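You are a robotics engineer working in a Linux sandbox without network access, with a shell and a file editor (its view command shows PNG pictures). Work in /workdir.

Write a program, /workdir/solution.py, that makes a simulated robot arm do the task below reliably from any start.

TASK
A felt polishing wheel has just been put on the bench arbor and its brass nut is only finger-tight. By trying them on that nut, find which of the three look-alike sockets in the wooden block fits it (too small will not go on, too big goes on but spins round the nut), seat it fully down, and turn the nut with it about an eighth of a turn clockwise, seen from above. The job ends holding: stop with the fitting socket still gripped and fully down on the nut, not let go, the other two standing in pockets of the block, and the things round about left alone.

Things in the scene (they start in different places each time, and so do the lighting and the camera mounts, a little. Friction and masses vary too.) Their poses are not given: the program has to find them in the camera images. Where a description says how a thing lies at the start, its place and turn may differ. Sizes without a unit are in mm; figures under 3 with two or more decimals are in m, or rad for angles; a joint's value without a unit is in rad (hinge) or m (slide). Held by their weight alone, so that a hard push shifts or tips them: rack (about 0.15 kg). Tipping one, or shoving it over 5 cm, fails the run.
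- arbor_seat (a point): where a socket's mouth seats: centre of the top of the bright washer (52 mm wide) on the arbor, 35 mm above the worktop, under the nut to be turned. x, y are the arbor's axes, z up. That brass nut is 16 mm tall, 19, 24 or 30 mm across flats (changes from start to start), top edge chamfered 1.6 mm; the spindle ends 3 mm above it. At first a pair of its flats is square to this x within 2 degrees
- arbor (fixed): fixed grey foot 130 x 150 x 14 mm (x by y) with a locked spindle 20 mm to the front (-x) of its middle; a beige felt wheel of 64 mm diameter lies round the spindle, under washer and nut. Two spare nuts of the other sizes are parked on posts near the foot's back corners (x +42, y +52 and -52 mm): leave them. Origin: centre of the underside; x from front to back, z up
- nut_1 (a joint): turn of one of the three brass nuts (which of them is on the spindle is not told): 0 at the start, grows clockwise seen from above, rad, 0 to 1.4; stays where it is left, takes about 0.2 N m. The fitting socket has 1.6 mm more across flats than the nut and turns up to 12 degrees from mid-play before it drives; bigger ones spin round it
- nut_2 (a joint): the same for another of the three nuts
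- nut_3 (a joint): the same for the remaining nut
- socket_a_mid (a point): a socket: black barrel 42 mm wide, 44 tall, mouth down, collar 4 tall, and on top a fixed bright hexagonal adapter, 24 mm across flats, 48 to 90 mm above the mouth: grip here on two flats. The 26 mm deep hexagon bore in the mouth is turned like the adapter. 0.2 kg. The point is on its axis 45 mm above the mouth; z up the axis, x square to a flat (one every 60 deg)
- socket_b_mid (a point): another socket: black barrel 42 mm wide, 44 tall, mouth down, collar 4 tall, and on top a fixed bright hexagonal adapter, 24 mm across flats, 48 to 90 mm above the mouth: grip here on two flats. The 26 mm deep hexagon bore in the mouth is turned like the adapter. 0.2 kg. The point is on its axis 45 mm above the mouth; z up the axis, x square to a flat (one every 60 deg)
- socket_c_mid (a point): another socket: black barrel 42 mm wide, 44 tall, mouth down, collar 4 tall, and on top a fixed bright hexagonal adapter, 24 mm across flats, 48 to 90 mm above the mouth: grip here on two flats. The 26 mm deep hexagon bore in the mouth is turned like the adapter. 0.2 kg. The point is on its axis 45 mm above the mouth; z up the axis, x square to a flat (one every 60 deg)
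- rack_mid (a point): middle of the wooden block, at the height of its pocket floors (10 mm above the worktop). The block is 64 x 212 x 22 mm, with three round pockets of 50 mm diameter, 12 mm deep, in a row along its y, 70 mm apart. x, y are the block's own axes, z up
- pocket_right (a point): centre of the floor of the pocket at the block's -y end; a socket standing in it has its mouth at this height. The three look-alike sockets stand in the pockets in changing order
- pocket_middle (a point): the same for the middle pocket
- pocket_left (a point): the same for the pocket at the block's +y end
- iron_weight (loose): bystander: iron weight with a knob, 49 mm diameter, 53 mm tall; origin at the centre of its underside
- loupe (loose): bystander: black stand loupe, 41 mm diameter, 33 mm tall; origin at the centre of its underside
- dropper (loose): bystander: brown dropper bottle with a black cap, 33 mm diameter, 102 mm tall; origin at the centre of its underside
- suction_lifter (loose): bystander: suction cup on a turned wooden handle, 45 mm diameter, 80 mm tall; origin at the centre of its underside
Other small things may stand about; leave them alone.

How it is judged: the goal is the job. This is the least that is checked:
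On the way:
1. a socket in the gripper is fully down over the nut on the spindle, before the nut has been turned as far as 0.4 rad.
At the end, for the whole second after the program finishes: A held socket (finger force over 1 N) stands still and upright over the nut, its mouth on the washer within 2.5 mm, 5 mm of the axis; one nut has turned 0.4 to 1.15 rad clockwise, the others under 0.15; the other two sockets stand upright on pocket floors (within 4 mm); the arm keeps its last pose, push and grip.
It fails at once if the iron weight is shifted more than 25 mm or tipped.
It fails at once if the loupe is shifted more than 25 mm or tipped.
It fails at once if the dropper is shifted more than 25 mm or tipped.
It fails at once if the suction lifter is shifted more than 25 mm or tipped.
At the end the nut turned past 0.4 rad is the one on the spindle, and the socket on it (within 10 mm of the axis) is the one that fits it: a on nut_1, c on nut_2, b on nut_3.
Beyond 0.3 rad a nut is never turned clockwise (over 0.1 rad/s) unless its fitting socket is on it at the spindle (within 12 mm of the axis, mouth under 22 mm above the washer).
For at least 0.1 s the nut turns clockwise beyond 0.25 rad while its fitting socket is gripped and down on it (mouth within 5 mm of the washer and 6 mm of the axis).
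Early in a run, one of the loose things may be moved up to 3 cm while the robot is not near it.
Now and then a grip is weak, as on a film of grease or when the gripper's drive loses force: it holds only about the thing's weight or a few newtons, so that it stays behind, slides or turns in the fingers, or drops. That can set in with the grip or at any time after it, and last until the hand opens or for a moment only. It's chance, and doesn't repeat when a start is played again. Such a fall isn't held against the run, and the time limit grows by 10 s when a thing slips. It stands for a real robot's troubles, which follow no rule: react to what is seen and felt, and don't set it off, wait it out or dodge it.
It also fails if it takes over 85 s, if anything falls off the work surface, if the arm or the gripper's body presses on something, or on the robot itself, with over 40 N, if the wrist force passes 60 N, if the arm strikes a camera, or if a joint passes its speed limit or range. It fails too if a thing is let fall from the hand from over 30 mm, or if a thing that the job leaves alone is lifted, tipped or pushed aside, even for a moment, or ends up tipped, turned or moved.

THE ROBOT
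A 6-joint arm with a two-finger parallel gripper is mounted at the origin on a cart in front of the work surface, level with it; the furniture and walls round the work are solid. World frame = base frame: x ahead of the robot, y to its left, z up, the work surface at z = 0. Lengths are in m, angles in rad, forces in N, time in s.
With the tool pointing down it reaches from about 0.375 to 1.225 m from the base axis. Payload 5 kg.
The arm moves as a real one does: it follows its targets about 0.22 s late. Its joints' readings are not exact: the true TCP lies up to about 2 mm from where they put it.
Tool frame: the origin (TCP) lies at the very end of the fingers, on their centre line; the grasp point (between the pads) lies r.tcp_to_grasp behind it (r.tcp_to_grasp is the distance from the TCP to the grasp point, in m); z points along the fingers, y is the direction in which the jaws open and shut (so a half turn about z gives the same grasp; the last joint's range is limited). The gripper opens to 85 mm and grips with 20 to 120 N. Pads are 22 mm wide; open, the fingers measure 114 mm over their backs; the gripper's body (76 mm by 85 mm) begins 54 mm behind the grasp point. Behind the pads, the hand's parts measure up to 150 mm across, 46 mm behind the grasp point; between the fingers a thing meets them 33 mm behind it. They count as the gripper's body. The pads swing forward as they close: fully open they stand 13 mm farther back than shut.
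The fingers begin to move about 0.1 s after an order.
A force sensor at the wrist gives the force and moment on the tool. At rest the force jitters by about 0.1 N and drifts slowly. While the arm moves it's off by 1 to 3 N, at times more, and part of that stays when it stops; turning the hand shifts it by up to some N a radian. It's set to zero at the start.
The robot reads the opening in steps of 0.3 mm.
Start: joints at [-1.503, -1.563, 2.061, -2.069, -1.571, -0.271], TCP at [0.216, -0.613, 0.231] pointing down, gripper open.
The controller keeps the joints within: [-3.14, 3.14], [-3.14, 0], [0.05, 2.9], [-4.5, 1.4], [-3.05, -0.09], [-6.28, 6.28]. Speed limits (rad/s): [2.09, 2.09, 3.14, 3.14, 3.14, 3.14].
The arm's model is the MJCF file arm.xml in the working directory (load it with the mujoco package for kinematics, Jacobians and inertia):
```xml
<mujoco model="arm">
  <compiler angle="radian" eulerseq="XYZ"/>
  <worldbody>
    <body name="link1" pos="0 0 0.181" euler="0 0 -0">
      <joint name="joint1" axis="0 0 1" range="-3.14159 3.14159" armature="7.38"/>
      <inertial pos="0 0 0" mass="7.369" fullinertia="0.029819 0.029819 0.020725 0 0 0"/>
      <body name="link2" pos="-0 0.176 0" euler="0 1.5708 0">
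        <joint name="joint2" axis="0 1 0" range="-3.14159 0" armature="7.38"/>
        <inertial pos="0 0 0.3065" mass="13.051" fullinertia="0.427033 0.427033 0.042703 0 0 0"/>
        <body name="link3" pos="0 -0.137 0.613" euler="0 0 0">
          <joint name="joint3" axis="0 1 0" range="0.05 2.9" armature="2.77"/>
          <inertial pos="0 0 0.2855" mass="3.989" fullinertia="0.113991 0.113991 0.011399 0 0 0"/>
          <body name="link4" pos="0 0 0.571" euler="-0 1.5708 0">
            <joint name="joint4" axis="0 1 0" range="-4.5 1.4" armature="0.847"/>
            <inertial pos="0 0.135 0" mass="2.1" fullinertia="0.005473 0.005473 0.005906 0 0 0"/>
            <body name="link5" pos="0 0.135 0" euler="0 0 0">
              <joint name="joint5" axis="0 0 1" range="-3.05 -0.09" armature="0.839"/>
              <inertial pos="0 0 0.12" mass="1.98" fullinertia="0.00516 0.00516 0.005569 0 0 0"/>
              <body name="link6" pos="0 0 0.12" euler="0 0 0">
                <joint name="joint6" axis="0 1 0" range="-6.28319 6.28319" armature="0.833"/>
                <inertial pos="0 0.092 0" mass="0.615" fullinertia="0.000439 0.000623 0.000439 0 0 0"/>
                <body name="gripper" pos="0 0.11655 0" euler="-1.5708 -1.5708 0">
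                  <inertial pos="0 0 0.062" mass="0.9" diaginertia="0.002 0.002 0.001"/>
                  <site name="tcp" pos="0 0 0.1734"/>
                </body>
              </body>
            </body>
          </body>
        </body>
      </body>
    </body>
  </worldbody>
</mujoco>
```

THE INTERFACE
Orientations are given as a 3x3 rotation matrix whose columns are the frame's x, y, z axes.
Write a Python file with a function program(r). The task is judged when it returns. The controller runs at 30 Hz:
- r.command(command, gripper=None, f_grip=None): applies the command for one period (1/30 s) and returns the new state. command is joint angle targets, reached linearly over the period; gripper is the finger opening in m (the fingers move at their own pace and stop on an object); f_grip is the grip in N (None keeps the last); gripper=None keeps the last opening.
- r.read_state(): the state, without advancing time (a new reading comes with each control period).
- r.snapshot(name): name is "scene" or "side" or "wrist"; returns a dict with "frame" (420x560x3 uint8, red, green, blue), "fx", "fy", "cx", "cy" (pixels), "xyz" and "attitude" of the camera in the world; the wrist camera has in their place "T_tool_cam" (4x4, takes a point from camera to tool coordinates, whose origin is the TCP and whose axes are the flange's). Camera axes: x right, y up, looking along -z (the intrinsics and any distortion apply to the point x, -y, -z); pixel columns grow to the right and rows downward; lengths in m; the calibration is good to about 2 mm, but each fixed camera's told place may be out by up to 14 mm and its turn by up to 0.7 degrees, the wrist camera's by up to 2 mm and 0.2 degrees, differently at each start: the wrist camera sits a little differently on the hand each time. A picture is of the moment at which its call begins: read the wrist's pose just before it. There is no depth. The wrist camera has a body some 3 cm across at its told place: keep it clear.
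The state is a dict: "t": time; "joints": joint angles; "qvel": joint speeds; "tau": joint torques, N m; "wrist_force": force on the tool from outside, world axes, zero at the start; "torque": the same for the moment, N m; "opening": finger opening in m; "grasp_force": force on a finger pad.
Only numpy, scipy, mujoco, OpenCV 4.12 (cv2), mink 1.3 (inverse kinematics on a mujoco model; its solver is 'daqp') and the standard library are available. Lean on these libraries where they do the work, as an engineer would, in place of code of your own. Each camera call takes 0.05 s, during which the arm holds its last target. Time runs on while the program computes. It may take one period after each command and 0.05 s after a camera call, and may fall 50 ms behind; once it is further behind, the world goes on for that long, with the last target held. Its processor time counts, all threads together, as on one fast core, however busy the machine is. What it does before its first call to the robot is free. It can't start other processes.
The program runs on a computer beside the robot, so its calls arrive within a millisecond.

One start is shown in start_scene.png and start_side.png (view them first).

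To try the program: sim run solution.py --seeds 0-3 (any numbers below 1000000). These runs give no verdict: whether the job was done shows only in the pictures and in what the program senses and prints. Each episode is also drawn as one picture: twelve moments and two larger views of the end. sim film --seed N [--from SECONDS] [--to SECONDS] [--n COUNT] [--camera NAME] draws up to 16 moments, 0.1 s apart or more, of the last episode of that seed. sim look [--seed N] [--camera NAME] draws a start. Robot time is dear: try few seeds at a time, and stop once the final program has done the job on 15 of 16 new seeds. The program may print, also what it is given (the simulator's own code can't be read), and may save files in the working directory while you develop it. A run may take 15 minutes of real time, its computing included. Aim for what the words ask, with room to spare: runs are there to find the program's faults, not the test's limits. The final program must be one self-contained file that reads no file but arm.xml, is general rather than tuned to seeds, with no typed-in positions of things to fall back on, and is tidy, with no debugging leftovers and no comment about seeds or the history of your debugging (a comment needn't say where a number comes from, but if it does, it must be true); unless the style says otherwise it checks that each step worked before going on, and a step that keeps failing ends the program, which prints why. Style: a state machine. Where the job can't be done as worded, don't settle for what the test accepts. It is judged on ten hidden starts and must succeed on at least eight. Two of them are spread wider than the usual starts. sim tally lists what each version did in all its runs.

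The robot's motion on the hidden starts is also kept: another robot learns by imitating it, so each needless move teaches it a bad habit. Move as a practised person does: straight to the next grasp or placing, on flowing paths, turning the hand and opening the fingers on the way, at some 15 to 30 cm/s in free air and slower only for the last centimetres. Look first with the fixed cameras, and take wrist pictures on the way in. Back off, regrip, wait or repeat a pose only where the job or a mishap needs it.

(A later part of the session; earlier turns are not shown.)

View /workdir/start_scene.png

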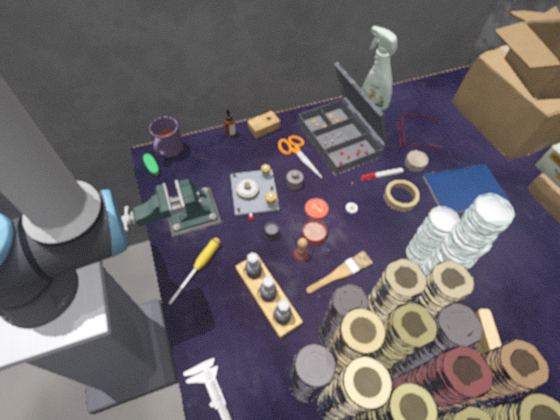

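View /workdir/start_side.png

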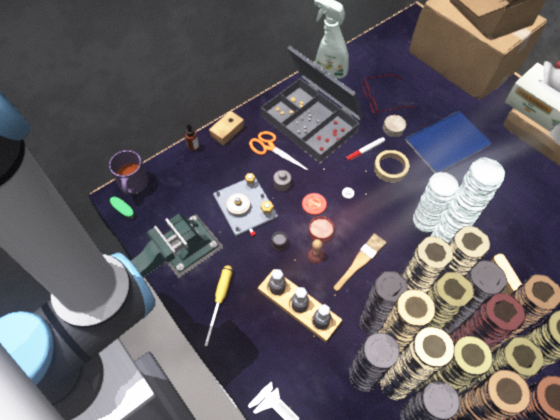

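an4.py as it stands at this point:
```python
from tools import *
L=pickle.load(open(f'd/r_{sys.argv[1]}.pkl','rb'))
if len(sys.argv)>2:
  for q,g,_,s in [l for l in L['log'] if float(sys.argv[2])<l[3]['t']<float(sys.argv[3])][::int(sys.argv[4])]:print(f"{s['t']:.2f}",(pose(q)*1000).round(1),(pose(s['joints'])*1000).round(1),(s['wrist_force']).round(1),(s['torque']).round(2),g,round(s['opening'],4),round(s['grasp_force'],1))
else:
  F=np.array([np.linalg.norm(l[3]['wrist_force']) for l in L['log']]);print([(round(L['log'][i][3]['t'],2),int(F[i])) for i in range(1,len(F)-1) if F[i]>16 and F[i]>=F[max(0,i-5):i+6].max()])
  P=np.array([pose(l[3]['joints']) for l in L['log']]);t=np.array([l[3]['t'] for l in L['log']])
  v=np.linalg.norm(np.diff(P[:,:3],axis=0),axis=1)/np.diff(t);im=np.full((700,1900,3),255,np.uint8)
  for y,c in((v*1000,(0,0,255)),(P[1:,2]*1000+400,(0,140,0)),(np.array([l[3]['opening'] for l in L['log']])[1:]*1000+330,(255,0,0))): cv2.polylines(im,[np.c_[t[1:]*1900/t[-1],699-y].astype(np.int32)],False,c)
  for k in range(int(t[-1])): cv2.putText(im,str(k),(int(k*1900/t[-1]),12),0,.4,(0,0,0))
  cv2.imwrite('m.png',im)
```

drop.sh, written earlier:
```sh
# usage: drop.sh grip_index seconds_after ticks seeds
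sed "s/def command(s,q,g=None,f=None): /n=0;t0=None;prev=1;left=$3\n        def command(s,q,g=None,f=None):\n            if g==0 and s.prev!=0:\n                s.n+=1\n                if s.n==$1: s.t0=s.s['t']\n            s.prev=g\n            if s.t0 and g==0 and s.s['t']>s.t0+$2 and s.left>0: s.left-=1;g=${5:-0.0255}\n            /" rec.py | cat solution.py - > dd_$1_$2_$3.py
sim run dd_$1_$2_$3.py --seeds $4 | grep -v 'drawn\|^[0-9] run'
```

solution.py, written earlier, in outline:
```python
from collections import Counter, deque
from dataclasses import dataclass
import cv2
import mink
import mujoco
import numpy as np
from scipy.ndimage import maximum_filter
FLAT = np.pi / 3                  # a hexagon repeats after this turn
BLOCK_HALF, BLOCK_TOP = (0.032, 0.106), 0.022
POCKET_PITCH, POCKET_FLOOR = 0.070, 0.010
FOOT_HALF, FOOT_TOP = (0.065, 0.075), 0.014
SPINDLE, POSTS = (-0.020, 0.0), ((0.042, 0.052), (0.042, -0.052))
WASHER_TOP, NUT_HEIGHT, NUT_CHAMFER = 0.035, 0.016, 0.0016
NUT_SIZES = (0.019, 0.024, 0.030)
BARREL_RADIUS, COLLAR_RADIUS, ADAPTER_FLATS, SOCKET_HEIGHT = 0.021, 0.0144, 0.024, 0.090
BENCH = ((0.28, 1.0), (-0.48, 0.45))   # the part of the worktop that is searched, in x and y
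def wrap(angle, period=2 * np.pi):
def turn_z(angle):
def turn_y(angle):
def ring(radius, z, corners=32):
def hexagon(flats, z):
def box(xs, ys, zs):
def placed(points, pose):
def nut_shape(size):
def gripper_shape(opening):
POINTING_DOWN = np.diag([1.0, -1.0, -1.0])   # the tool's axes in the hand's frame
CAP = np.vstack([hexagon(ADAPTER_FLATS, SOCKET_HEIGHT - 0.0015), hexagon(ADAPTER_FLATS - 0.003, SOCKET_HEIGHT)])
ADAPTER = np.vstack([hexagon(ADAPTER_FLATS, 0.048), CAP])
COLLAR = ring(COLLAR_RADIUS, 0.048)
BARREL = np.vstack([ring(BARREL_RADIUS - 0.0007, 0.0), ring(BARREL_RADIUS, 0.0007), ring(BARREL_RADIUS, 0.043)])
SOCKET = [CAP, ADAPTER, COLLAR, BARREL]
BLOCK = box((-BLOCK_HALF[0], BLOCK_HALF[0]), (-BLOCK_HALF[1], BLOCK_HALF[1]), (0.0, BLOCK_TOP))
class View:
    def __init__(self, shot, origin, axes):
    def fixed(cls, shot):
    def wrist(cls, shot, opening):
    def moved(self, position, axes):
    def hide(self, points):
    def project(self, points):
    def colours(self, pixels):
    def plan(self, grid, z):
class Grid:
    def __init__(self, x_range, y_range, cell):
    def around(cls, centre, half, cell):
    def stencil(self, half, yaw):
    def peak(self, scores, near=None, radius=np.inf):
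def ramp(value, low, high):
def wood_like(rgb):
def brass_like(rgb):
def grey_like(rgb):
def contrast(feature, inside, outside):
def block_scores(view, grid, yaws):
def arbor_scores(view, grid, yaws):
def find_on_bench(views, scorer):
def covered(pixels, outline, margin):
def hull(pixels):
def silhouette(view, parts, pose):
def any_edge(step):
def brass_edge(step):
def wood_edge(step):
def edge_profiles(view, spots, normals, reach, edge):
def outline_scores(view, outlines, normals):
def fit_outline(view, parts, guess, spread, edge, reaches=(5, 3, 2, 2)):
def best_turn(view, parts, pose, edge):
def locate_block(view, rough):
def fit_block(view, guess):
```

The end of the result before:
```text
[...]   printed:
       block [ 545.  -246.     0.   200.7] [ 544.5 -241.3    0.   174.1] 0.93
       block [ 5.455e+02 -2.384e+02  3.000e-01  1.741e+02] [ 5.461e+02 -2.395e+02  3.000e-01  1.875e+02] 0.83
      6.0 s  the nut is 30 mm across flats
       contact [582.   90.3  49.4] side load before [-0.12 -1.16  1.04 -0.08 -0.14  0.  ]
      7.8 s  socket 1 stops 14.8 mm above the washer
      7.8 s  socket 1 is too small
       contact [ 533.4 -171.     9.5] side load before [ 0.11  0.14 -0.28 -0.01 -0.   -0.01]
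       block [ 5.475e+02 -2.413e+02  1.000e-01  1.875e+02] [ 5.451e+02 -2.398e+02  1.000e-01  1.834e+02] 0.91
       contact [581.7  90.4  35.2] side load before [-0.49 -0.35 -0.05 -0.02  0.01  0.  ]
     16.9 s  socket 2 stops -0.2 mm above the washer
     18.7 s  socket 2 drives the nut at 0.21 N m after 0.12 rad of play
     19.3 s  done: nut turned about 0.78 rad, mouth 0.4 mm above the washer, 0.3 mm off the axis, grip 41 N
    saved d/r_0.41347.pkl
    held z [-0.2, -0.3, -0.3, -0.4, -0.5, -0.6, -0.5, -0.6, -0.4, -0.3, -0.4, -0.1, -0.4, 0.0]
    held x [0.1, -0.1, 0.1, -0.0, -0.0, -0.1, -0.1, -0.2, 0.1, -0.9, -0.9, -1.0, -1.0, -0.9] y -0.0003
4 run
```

```bash
cd /workdir; python an4.py 0.43053; sh drop.sh 1 0.62 14 6 0.034 | grep -v 'held\|lean\|block\|contact'; rm -f dd_*; awk 'length>120{print FILENAME": "FNR}' solution.py
```

View /workdir/m.png

```text
[(9.05, 17), (13.67, 20)]
seed 6: ran (17.21 s, 0.33 s of it while the program computed)
  peaks (forces smoothed over 0.04 s; joint_speed as a share of its limit): {'wrist_N': 12.91, 'joint_speed': 0.34}
  printed:
      5.5 s  keeping hold of the socket: the fingers have shut on nothing
      7.2 s  the socket stands at [ 0.495 -0.071  0.01 ]
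     10.9 s  the nut is 30 mm across flats
     13.4 s  socket 1 stops 0.2 mm above the washer
     15.3 s  socket 1 drives the nut at 0.29 N m after 0.12 rad of play
     15.9 s  done: nut turned about 0.78 rad, mouth -0.1 mm above the washer, 0.4 mm off the axis, grip 42 N
    saved d/r_0.43659.pkl
```

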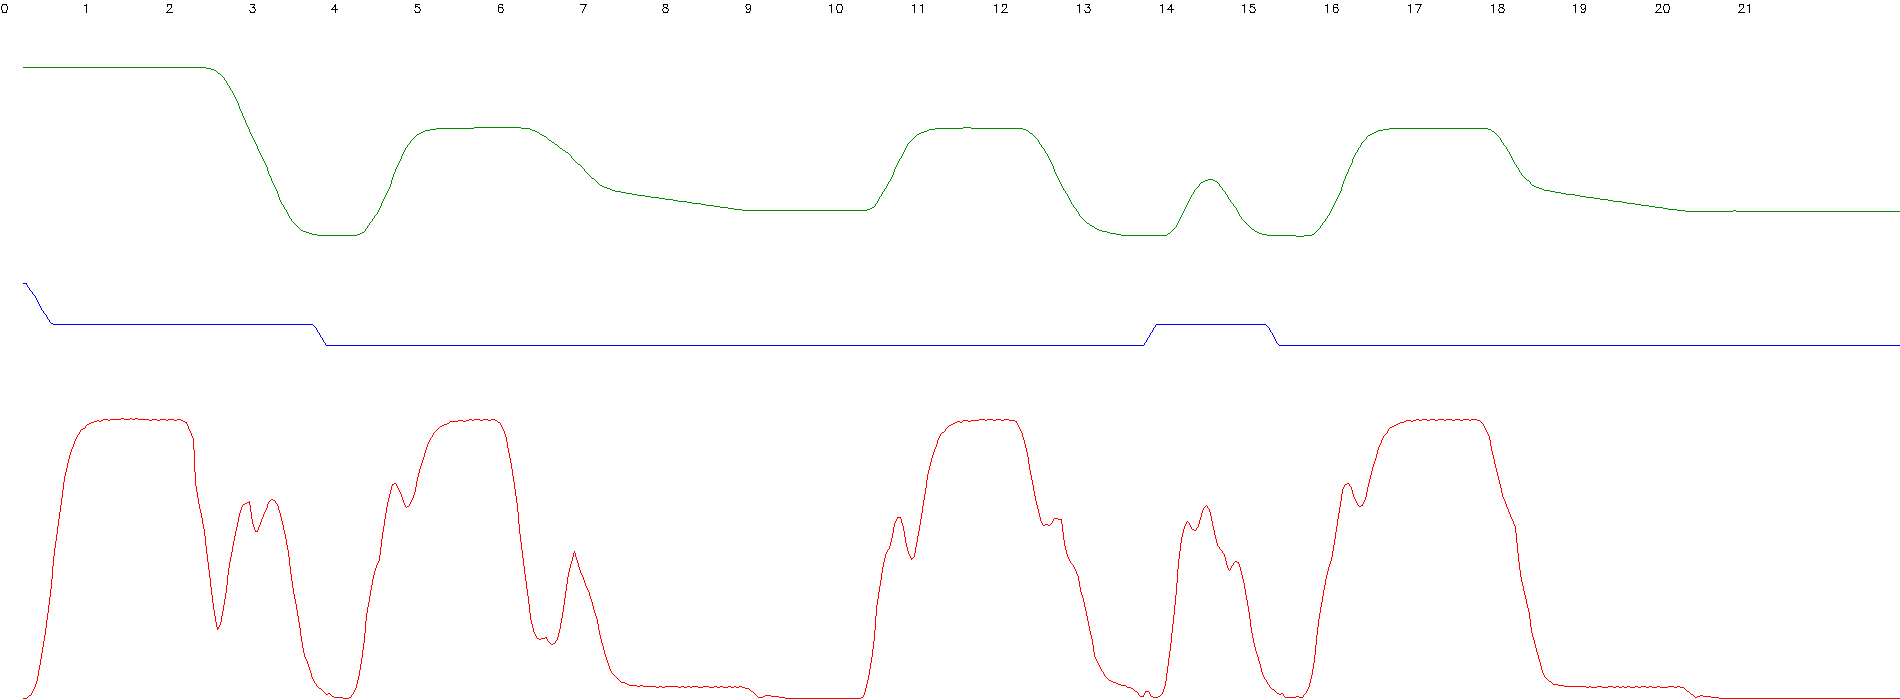

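```bash
cd /workdir; sim run solution.py --seeds 3000-3007
```

```text
seed 3000: ran (31.13 s, 0.15 s of it while the program computed)
  peaks (forces smoothed over 0.04 s; joint_speed as a share of its limit): {'wrist_N': 19.07, 'joint_speed': 0.33}
  printed:
      6.3 s  the nut is 24 mm across flats
      8.1 s  socket 1 stops 14.4 mm above the washer
      8.1 s  socket 1 is too small
     16.9 s  socket 2 stops -0.2 mm above the washer
     18.1 s  socket 2 is too big
     27.3 s  socket 3 stops -0.1 mm above the washer
     29.2 s  socket 3 drives the nut at 0.24 N m after 0.16 rad of play
     29.8 s  done: nut turned about 0.78 rad, mouth -0.2 mm above the washer, 1.0 mm off the axis, grip 41 N
seed 3001: ran (33.05 s, 0.1 s of it while the program computed)
  peaks (forces smoothed over 0.04 s; joint_speed as a share of its limit): {'wrist_N': 21.14, 'joint_speed': 0.4}
  printed:
      6.2 s  the nut is 24 mm across flats
      8.0 s  socket 1 stops 14.7 mm above the washer
      8.0 s  socket 1 is too small
     17.8 s  socket 2 stops 0.2 mm above the washer
     19.1 s  socket 2 is too big
     29.2 s  socket 3 stops 0.2 mm above the washer
     31.1 s  socket 3 drives the nut at 0.21 N m after 0.18 rad of play
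     31.7 s  done: nut turned about 0.78 rad, mouth 0.5 mm above the washer, 1.7 mm off the axis, grip 41 N
seed 3002: ran (12.25 s, 0.12 s of it while the program computed)
  peaks (forces smoothed over 0.04 s; joint_speed as a share of its limit): {'wrist_N': 12.14, 'joint_speed': 0.34}
  printed:
      6.0 s  the nut is 30 mm across flats
      8.5 s  socket 1 stops 0.1 mm above the washer
     10.3 s  socket 1 drives the nut at 0.22 N m after 0.12 rad of play
     10.9 s  done: nut turned about 0.78 rad, mouth 0.1 mm above the washer, 0.7 mm off the axis, grip 42 N
seed 3003: ran (12.43 s, 0.1 s of it while the program computed)
  peaks (forces smoothed over 0.04 s; joint_speed as a share of its limit): {'wrist_N': 13.69, 'joint_speed': 0.33}
  printed:
      6.1 s  the nut is 30 mm across flats
      8.6 s  socket 1 stops 0.1 mm above the washer
     10.5 s  socket 1 drives the nut at 0.33 N m after 0.14 rad of play
     11.1 s  done: nut turned about 0.78 rad, mouth 0.2 mm above the washer, 1.2 mm off the axis, grip 40 N
seed 3004: ran (22.25 s, 0.12 s of it while the program computed)
  peaks (forces smoothed over 0.04 s; joint_speed as a share of its limit): {'wrist_N': 15.89, 'joint_speed': 0.56}
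  printed:
      6.0 s  the nut is 19 mm across flats
      8.6 s  socket 1 stops 0.0 mm above the washer
      9.8 s  socket 1 is too big
     18.4 s  socket 2 stops 0.1 mm above the washer
     20.3 s  socket 2 drives the nut at 0.23 N m after 0.22 rad of play
     20.9 s  done: nut turned about 0.78 rad, mouth 0.0 mm above the washer, 1.2 mm off the axis, grip 40 N
seed 3005: ran (21.19 s, 0.11 s of it while the program computed)
  peaks (forces smoothed over 0.04 s; joint_speed as a share of its limit): {'wrist_N': 17.09, 'joint_speed': 0.31}
  printed:
      6.1 s  the nut is 30 mm across flats
      8.0 s  socket 1 stops 15.1 mm above the washer
      8.0 s  socket 1 is too small
     17.5 s  socket 2 stops 0.1 mm above the washer
     19.2 s  socket 2 drives the nut at 0.33 N m after 0.10 rad of play
     19.8 s  done: nut turned about 0.78 rad, mouth 0.3 mm above the washer, 0.6 mm off the axis, grip 41 N
seed 3006: ran (35.54 s, 0.14 s of it while the program computed)
  peaks (forces smoothed over 0.04 s; joint_speed as a share of its limit): {'wrist_N': 22.19, 'joint_speed': 0.55}
  printed:
      6.2 s  the nut is 19 mm across flats
      8.7 s  socket 1 stops 0.1 mm above the washer
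     10.0 s  socket 1 is too big
     19.9 s  socket 2 stops 0.1 mm above the washer
     21.2 s  socket 2 is too big
     31.6 s  socket 3 stops -0.1 mm above the washer
     33.6 s  socket 3 drives the nut at 0.27 N m after 0.24 rad of play
     34.2 s  done: nut turned about 0.78 rad, mouth -0.0 mm above the washer, 0.2 mm off the axis, grip 37 N
seed 3007: ran (33.93 s, 0.12 s of it while the program computed)
  peaks (forces smoothed over 0.04 s; joint_speed as a share of its limit): {'wrist_N': 19.9, 'joint_speed': 0.35}
  printed:
      6.4 s  the nut is 30 mm across flats
      8.1 s  socket 1 stops 16.2 mm above the washer
      8.1 s  socket 1 is too small
     13.3 s  keeping hold of the socket: the socket slides as it is lifted
     13.7 s  regripping
     15.0 s  keeping hold of the socket: the socket slides as it is lifted
     15.3 s  regripping
     20.1 s  socket 2 stops 15.3 mm above the washer
     20.1 s  socket 2 is too small
     30.2 s  socket 3 stops -0.1 mm above the washer
     32.0 s  socket 3 drives the nut at 0.23 N m after 0.12 rad of play
     32.6 s  done: nut turned about 0.78 rad, mouth -0.1 mm above the washer, 0.8 mm off the axis, grip 42 N
seed 3000 drawn, picture: /workdir/pics/film_57_3000.png
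seed 3001 drawn, picture: /workdir/pics/film_57_3001.png
seed 3002 drawn, picture: /workdir/pics/film_57_3002.png
seed 3003 drawn, picture: /workdir/pics/film_57_3003.png
seed 3004 drawn, picture: /workdir/pics/film_57_3004.png
seed 3005 drawn, picture: /workdir/pics/film_57_3005.png
seed 3006 drawn, picture: /workdir/pics/film_57_3006.png
seed 3007 drawn, picture: /workdir/pics/film_57_3007.png
8 run
```

```bash
cd /workdir; sim film --seed 3007 --from 12.8 --to 16.6 --n 16 --camera wrist; sim run dev.py --seeds 3007 | grep -v 'block\|contact'; sim run solution.py --seeds 3008-3015
```

```text
picture: /workdir/pics/part_2_3007.png
seed 3007: ran (30.68 s, 0.08 s of it while the program computed)
  peaks (forces smoothed over 0.04 s; joint_speed as a share of its limit): {'wrist_N': 17.87, 'joint_speed': 0.35}
  printed:
      6.4 s  the nut is 30 mm across flats
      8.1 s  socket 1 stops 16.3 mm above the washer
      8.1 s  socket 1 is too small
     16.9 s  socket 2 stops 15.3 mm above the washer
     16.9 s  socket 2 is too small
     26.9 s  socket 3 stops 0.0 mm above the washer
     28.7 s  socket 3 drives the nut at 0.23 N m after 0.14 rad of play
     29.3 s  done: nut turned about 0.78 rad, mouth 0.1 mm above the washer, 0.8 mm off the axis, grip 32 N
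    saved d/r_0.43238.pkl
    held z [-0.5, -0.5, -0.4, -0.4, -0.4, -0.4, -0.4, -0.4, -0.5, -0.2, -0.3, -0.1, -0.2, -0.1, -0.1, -0.2, -0.3, -0.2, -0.0, 0.0, 0.5, 0.5]
    held x [-0.3, -0.4, -0.4, -0.3, -0.2, -0.3, -0.3, -0.4, -0.3, -0.5, -0.6, -0.4, -0.6, -0.5, -0.4, -0.5, -0.5, -0.5, -0.5, -0.4, -0.4, -0.8] y -0.0002
    lean [-1, 1, 1, 0, -2, -1, -1, 0, -1, -3, -3, -3, -2, -2, -3, -3, -3, -1, -1, -2, -4, -1]
seed 3007 drawn, picture: /workdir/pics/film_58_3007.png
1 run
seed 3008: ran (20.86 s, 0.07 s of it while the program computed)
  peaks (forces smoothed over 0.04 s; joint_speed as a share of its limit): {'wrist_N': 15.58, 'joint_speed': 0.33}
  printed:
      6.2 s  the nut is 30 mm across flats
      7.9 s  socket 1 stops 16.3 mm above the washer
      7.9 s  socket 1 is too small
     17.1 s  socket 2 stops 0.1 mm above the washer
     18.9 s  socket 2 drives the nut at 0.25 N m after 0.14 rad of play
     19.5 s  done: nut turned about 0.78 rad, mouth 0.3 mm above the washer, 1.0 mm off the axis, grip 42 N
seed 3009: ran (36.33 s, 0.07 s of it while the program computed)
  peaks (forces smoothed over 0.04 s; joint_speed as a share of its limit): {'wrist_N': 16.92, 'joint_speed': 0.39}
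  printed:
      4.3 s  keeping hold of the socket: the socket slides as it is lifted
      4.7 s  regripping
      7.9 s  the nut is 19 mm across flats
     10.5 s  socket 1 stops -0.0 mm above the washer
     11.7 s  socket 1 is too big
     21.2 s  socket 2 stops -0.0 mm above the washer
     22.4 s  socket 2 is too big
     32.4 s  socket 3 stops 0.1 mm above the washer
     34.4 s  socket 3 drives the nut at 0.24 N m after 0.23 rad of play
     35.0 s  done: nut turned about 0.78 rad, mouth -0.1 mm above the washer, 2.0 mm off the axis, grip 40 N
seed 3010: ran (21.45 s, 0.07 s of it while the program computed)
  peaks (forces smoothed over 0.04 s; joint_speed as a share of its limit): {'wrist_N': 24.58, 'joint_speed': 0.34}
  printed:
      6.2 s  the nut is 30 mm across flats
      7.9 s  socket 1 stops 15.2 mm above the washer
      7.9 s  socket 1 is too small
     17.7 s  socket 2 stops 0.2 mm above the washer
     19.5 s  socket 2 drives the nut at 0.17 N m after 0.12 rad of play
     20.1 s  done: nut turned about 0.78 rad, mouth -0.0 mm above the washer, 0.8 mm off the axis, grip 40 N
seed 3011: ran (28.37 s, 0.07 s of it while the program computed)
  peaks (forces smoothed over 0.04 s; joint_speed as a share of its limit): {'wrist_N': 20.52, 'joint_speed': 0.32}
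  printed:
      6.2 s  the nut is 30 mm across flats
      8.0 s  socket 1 stops 15.2 mm above the washer
      8.0 s  socket 1 is too small
     15.6 s  socket 2 stops 16.2 mm above the washer
     15.6 s  socket 2 is too small
     24.6 s  socket 3 stops -0.0 mm above the washer
     26.4 s  socket 3 drives the nut at 0.09 N m after 0.12 rad of play
     27.0 s  done: nut turned about 0.78 rad, mouth 0.2 mm above the washer, 1.6 mm off the axis, grip 41 N
seed 3012: ran (28.56 s, 0.09 s of it while the program computed)
  peaks (forces smoothed over 0.04 s; joint_speed as a share of its limit): {'wrist_N': 16.85, 'joint_speed': 0.37}
  printed:
      5.9 s  the nut is 30 mm across flats
      7.7 s  socket 1 stops 15.7 mm above the washer
      7.7 s  socket 1 is too small
     15.6 s  socket 2 stops 16.2 mm above the washer
     15.6 s  socket 2 is too small
     24.8 s  socket 3 stops 0.1 mm above the washer
     26.6 s  socket 3 drives the nut at 0.22 N m after 0.14 rad of play
     27.2 s  done: nut turned about 0.78 rad, mouth 0.1 mm above the washer, 0.8 mm off the axis, grip 40 N
seed 3013: ran (21.3 s, 0.12 s of it while the program computed)
  peaks (forces smoothed over 0.04 s; joint_speed as a share of its limit): {'wrist_N': 21.21, 'joint_speed': 0.34}
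  printed:
      6.2 s  the nut is 30 mm across flats
      8.0 s  socket 1 stops 15.0 mm above the washer
      8.0 s  socket 1 is too small
     17.6 s  socket 2 stops -0.1 mm above the washer
     19.4 s  socket 2 drives the nut at 0.31 N m after 0.10 rad of play
     19.9 s  done: nut turned about 0.78 rad, mouth -1.0 mm above the washer, 0.9 mm off the axis, grip 40 N
seed 3014: ran (14.88 s, 0.13 s of it while the program computed)
  peaks (forces smoothed over 0.04 s; joint_speed as a share of its limit): {'wrist_N': 19.33, 'joint_speed': 0.34}
  printed:
      6.4 s  the nut is 30 mm across flats
      8.8 s  socket 1 stops -0.2 mm above the washer
     10.6 s  socket 1 drives the nut at 0.30 N m after 0.12 rad of play
     11.2 s  holding: the socket is not fully down
     12.0 s  holding: the socket is not fully down
     12.8 s  holding: the socket is not fully down
     13.5 s  holding: the socket is not fully down
    giving up: holding keeps failing: the socket is not fully down
seed 3015: ran (28.57 s, 0.14 s of it while the program computed)
  peaks (forces smoothed over 0.04 s; joint_speed as a share of its limit): {'wrist_N': 20.21, 'joint_speed': 0.32}
  printed:
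      6.2 s  the nut is 30 mm across flats
      8.1 s  socket 1 stops 15.3 mm above the washer
      8.1 s  socket 1 is too small
     15.8 s  socket 2 stops 16.4 mm above the washer
     15.8 s  socket 2 is too small
     24.8 s  socket 3 stops 0.2 mm above the washer
     26.6 s  socket 3 drives the nut at 0.20 N m after 0.12 rad of play
     27.2 s  done: nut turned about 0.78 rad, mouth 0.3 mm above the washer, 0.8 mm off the axis, grip 42 N
seed 3008 drawn, picture: /workdir/pics/film_66_3008.png
seed 3009 drawn, picture: /workdir/pics/film_66_3009.png
seed 3010 drawn, picture: /workdir/pics/film_66_3010.png
seed 3011 drawn, picture: /workdir/pics/film_66_3011.png
seed 3012 drawn, picture: /workdir/pics/film_66_3012.png
seed 3013 drawn, picture: /workdir/pics/film_66_3013.png
seed 3014 drawn, picture: /workdir/pics/film_66_3014.png
seed 3015 drawn, picture: /workdir/pics/film_66_3015.png
8 run
```

```bash
cd /workdir; cp pics/film_66_3014.png keep.png; sim run dev.py --seeds 3014 | tee o1; f=$(grep -o 'd/r_.*pkl' o1); cat > an11.py <<'E'
from solution import *
import pickle,sys
np.set_printoptions(precision=1,suppress=True)
L=pickle.load(open(sys.argv[1],'rb'));T=[];last=np.array([0,0,-.0525,FLAT/2,0])
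for i in(-4,-3,-2,-1):
    n,s,sh=L['pics'][i];v=View.wrist(sh,s['opening']);print(s['t'],[(p*1000,round(u,2)) for p,u in [fit_outline(v,SOCKET,last+[0,0,dz,0,0],[.003,.003,.003,1e-3,.03],any_edge,(3,2,2)) for dz in(0,.003)]]);p=locate_held(v,last)
    im=cv2.resize(v.frame[...,::-1],None,fx=3,fy=3,interpolation=cv2.INTER_NEAREST)
    for q in v.project(placed(silhouette(v,SOCKET,p)[0],p)): cv2.circle(im,tuple(((q+.5)*3).astype(int).tolist()),1,(0,0,255),-1)
    T.append(im[500:,550:1050])
cv2.imwrite('m.png',np.hstack(T))
E
python an11.py $f; python an4.py ${f:4:7} 8.5 12 6
```

View /workdir/m.png

View /workdir/keep.png

```text
seed 3014: ran (12.63 s, 0.1 s of it while the program computed)
  peaks (forces smoothed over 0.04 s; joint_speed as a share of its limit): {'wrist_N': 14.89, 'joint_speed': 0.34}
  printed:
       block [ 463.  -271.     0.   261.8] [ 462.  -267.     0.   228.4] 0.88
       block [ 460.3 -268.     3.6  228.4] [ 462.9 -265.6    3.6  240.3] 0.95
      6.4 s  the nut is 30 mm across flats
       contact [560.8 202.3  35.9] side load before [-0.08  1.29  0.16  0.33 -0.1   0.01]
      8.9 s  socket 1 stops -1.9 mm above the washer
     10.7 s  socket 1 drives the nut at 0.30 N m after 0.12 rad of play
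     11.3 s  done: nut turned about 0.78 rad, mouth 1.0 mm above the washer, 1.3 mm off the axis, grip 40 N
    saved d/r_0.42308.pkl
    held z [2.9, 0.7, 3.5, 3.4, 0.5, 3.1]
    held x [0.9, 0.4, 1.0, 1.0, 0.1, 0.9] y 0.0006
    lean [21, 3, 25, 24, 5, 23]
seed 3014 drawn, picture: /workdir/pics/film_67_3014.png
1 run
6.3667 [(array([  1. ,   0.6, -49. , 523.6,  24.4]), np.float64(0.54)), (array([  1. ,   0.6, -49. , 523.6,  24.8]), np.float64(0.57))]
6.75 [(array([  0.8,   0.7, -49.8, 523.6,  18.9]), np.float64(0.67)), (array([  0.8,   0.7, -49.9, 523.6,  18.2]), np.float64(0.66))]
8.8667 [(array([  0.1,   0.7, -52. , 523.6,   4.7]), np.float64(0.68)), (array([  0.1,   0.7, -52. , 523.6,   4.7]), np.float64(0.67))]
11.2833 [(array([  0.7,   0.8, -50. , 523.6,  17.6]), np.float64(0.63)), (array([  0.5,   0.8, -50.9, 523.6,  10. ]), np.float64(0.61))]
8.53 [ 561.8  200.3   90.  1865.2] [ 561.7  200.3   92.4 1865.3] [ 3.4  6.5 -1.2] [ 0.26 -0.08 -0.09] 0.0 0.0234 39.3
8.73 [ 561.8  200.3   87.6 1865.2] [ 561.7  200.4   90.  1865.3] [ 3.2  6.8 -1.5] [ 0.36 -0.12 -0.09] 0.0 0.0234 39.3
8.98 [ 561.8  200.3   89.1 1858.6] [ 562.3  200.4   88.7 1865.3] [1.6 6.5 8.4] [ 0.19  0.57 -0.1 ] 0.0 0.0234 40.4
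9.18 [ 561.8  200.3   89.2 1785.2] [ 561.9  200.3   89.  1848.8] [ 4.1  7.4 -0.9] [ 0.49 -0.18 -0.1 ] 0.0 0.0234 39.4
9.38 [ 561.8  200.3   89.1 1665.2] [ 561.8  200.5   89.1 1777.5] [ 5.2  9.4 -2.2] [ 1.31 -0.45 -0.09] 0.0 0.0234 39.2
9.58 [ 561.8  200.3   89.1 1545.2] [ 561.8  200.6   89.1 1669.3] [3.  8.2 1.1] [1.4  0.25 0.09] 0.0 0.0234 39.6
9.78 [ 561.8  200.3   89.  1425.2] [ 561.7  200.6   89.1 1551.6] [1.8 8.9 3.2] [1.35 0.98 0.12] 0.0 0.0234 39.9
9.98 [ 561.8  200.3   89.  1305.2] [ 561.5  200.6   89.  1432.1] [-1.1  8.9  5.2] [1.48 1.74 0.16] 0.0 0.0234 40.2
10.18 [ 561.7  200.4   89.  1185.2] [ 561.4  200.7   88.9 1312.2] [-2.3  9.1  6.6] [1.61 2.3  0.19] 0.0 0.0234 40.5
10.38 [ 561.5  200.5   89.1 1065.2] [ 561.3  200.8   88.9 1192.2] [-3.3  9.1  8. ] [1.69 2.49 0.2 ] 0.0 0.0234 40.5
10.58 [561.3 200.6  89.1 978.4] [ 561.1  200.9   88.9 1076.3] [-2.5  8.4  6.4] [1.74 2.35 0.2 ] 0.0 0.0234 40.4
10.78 [561.2 200.7  89.2 959.5] [560.9 201.   88.9 995.2] [-1.2  8.5  4.7] [1.71 1.96 0.19] 0.0 0.0234 40.2
10.98 [561.1 200.7  89.1 959.5] [560.8 201.   89.  967.2] [-0.1  8.1  3.3] [1.62 1.62 0.17] 0.0 0.0234 40.1
11.18 [561.1 200.7  89.1 959.5] [560.8 201.1  89.  961.2] [0.4 8.  3.4] [1.53 1.52 0.17] 0.0 0.0234 40.1
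```

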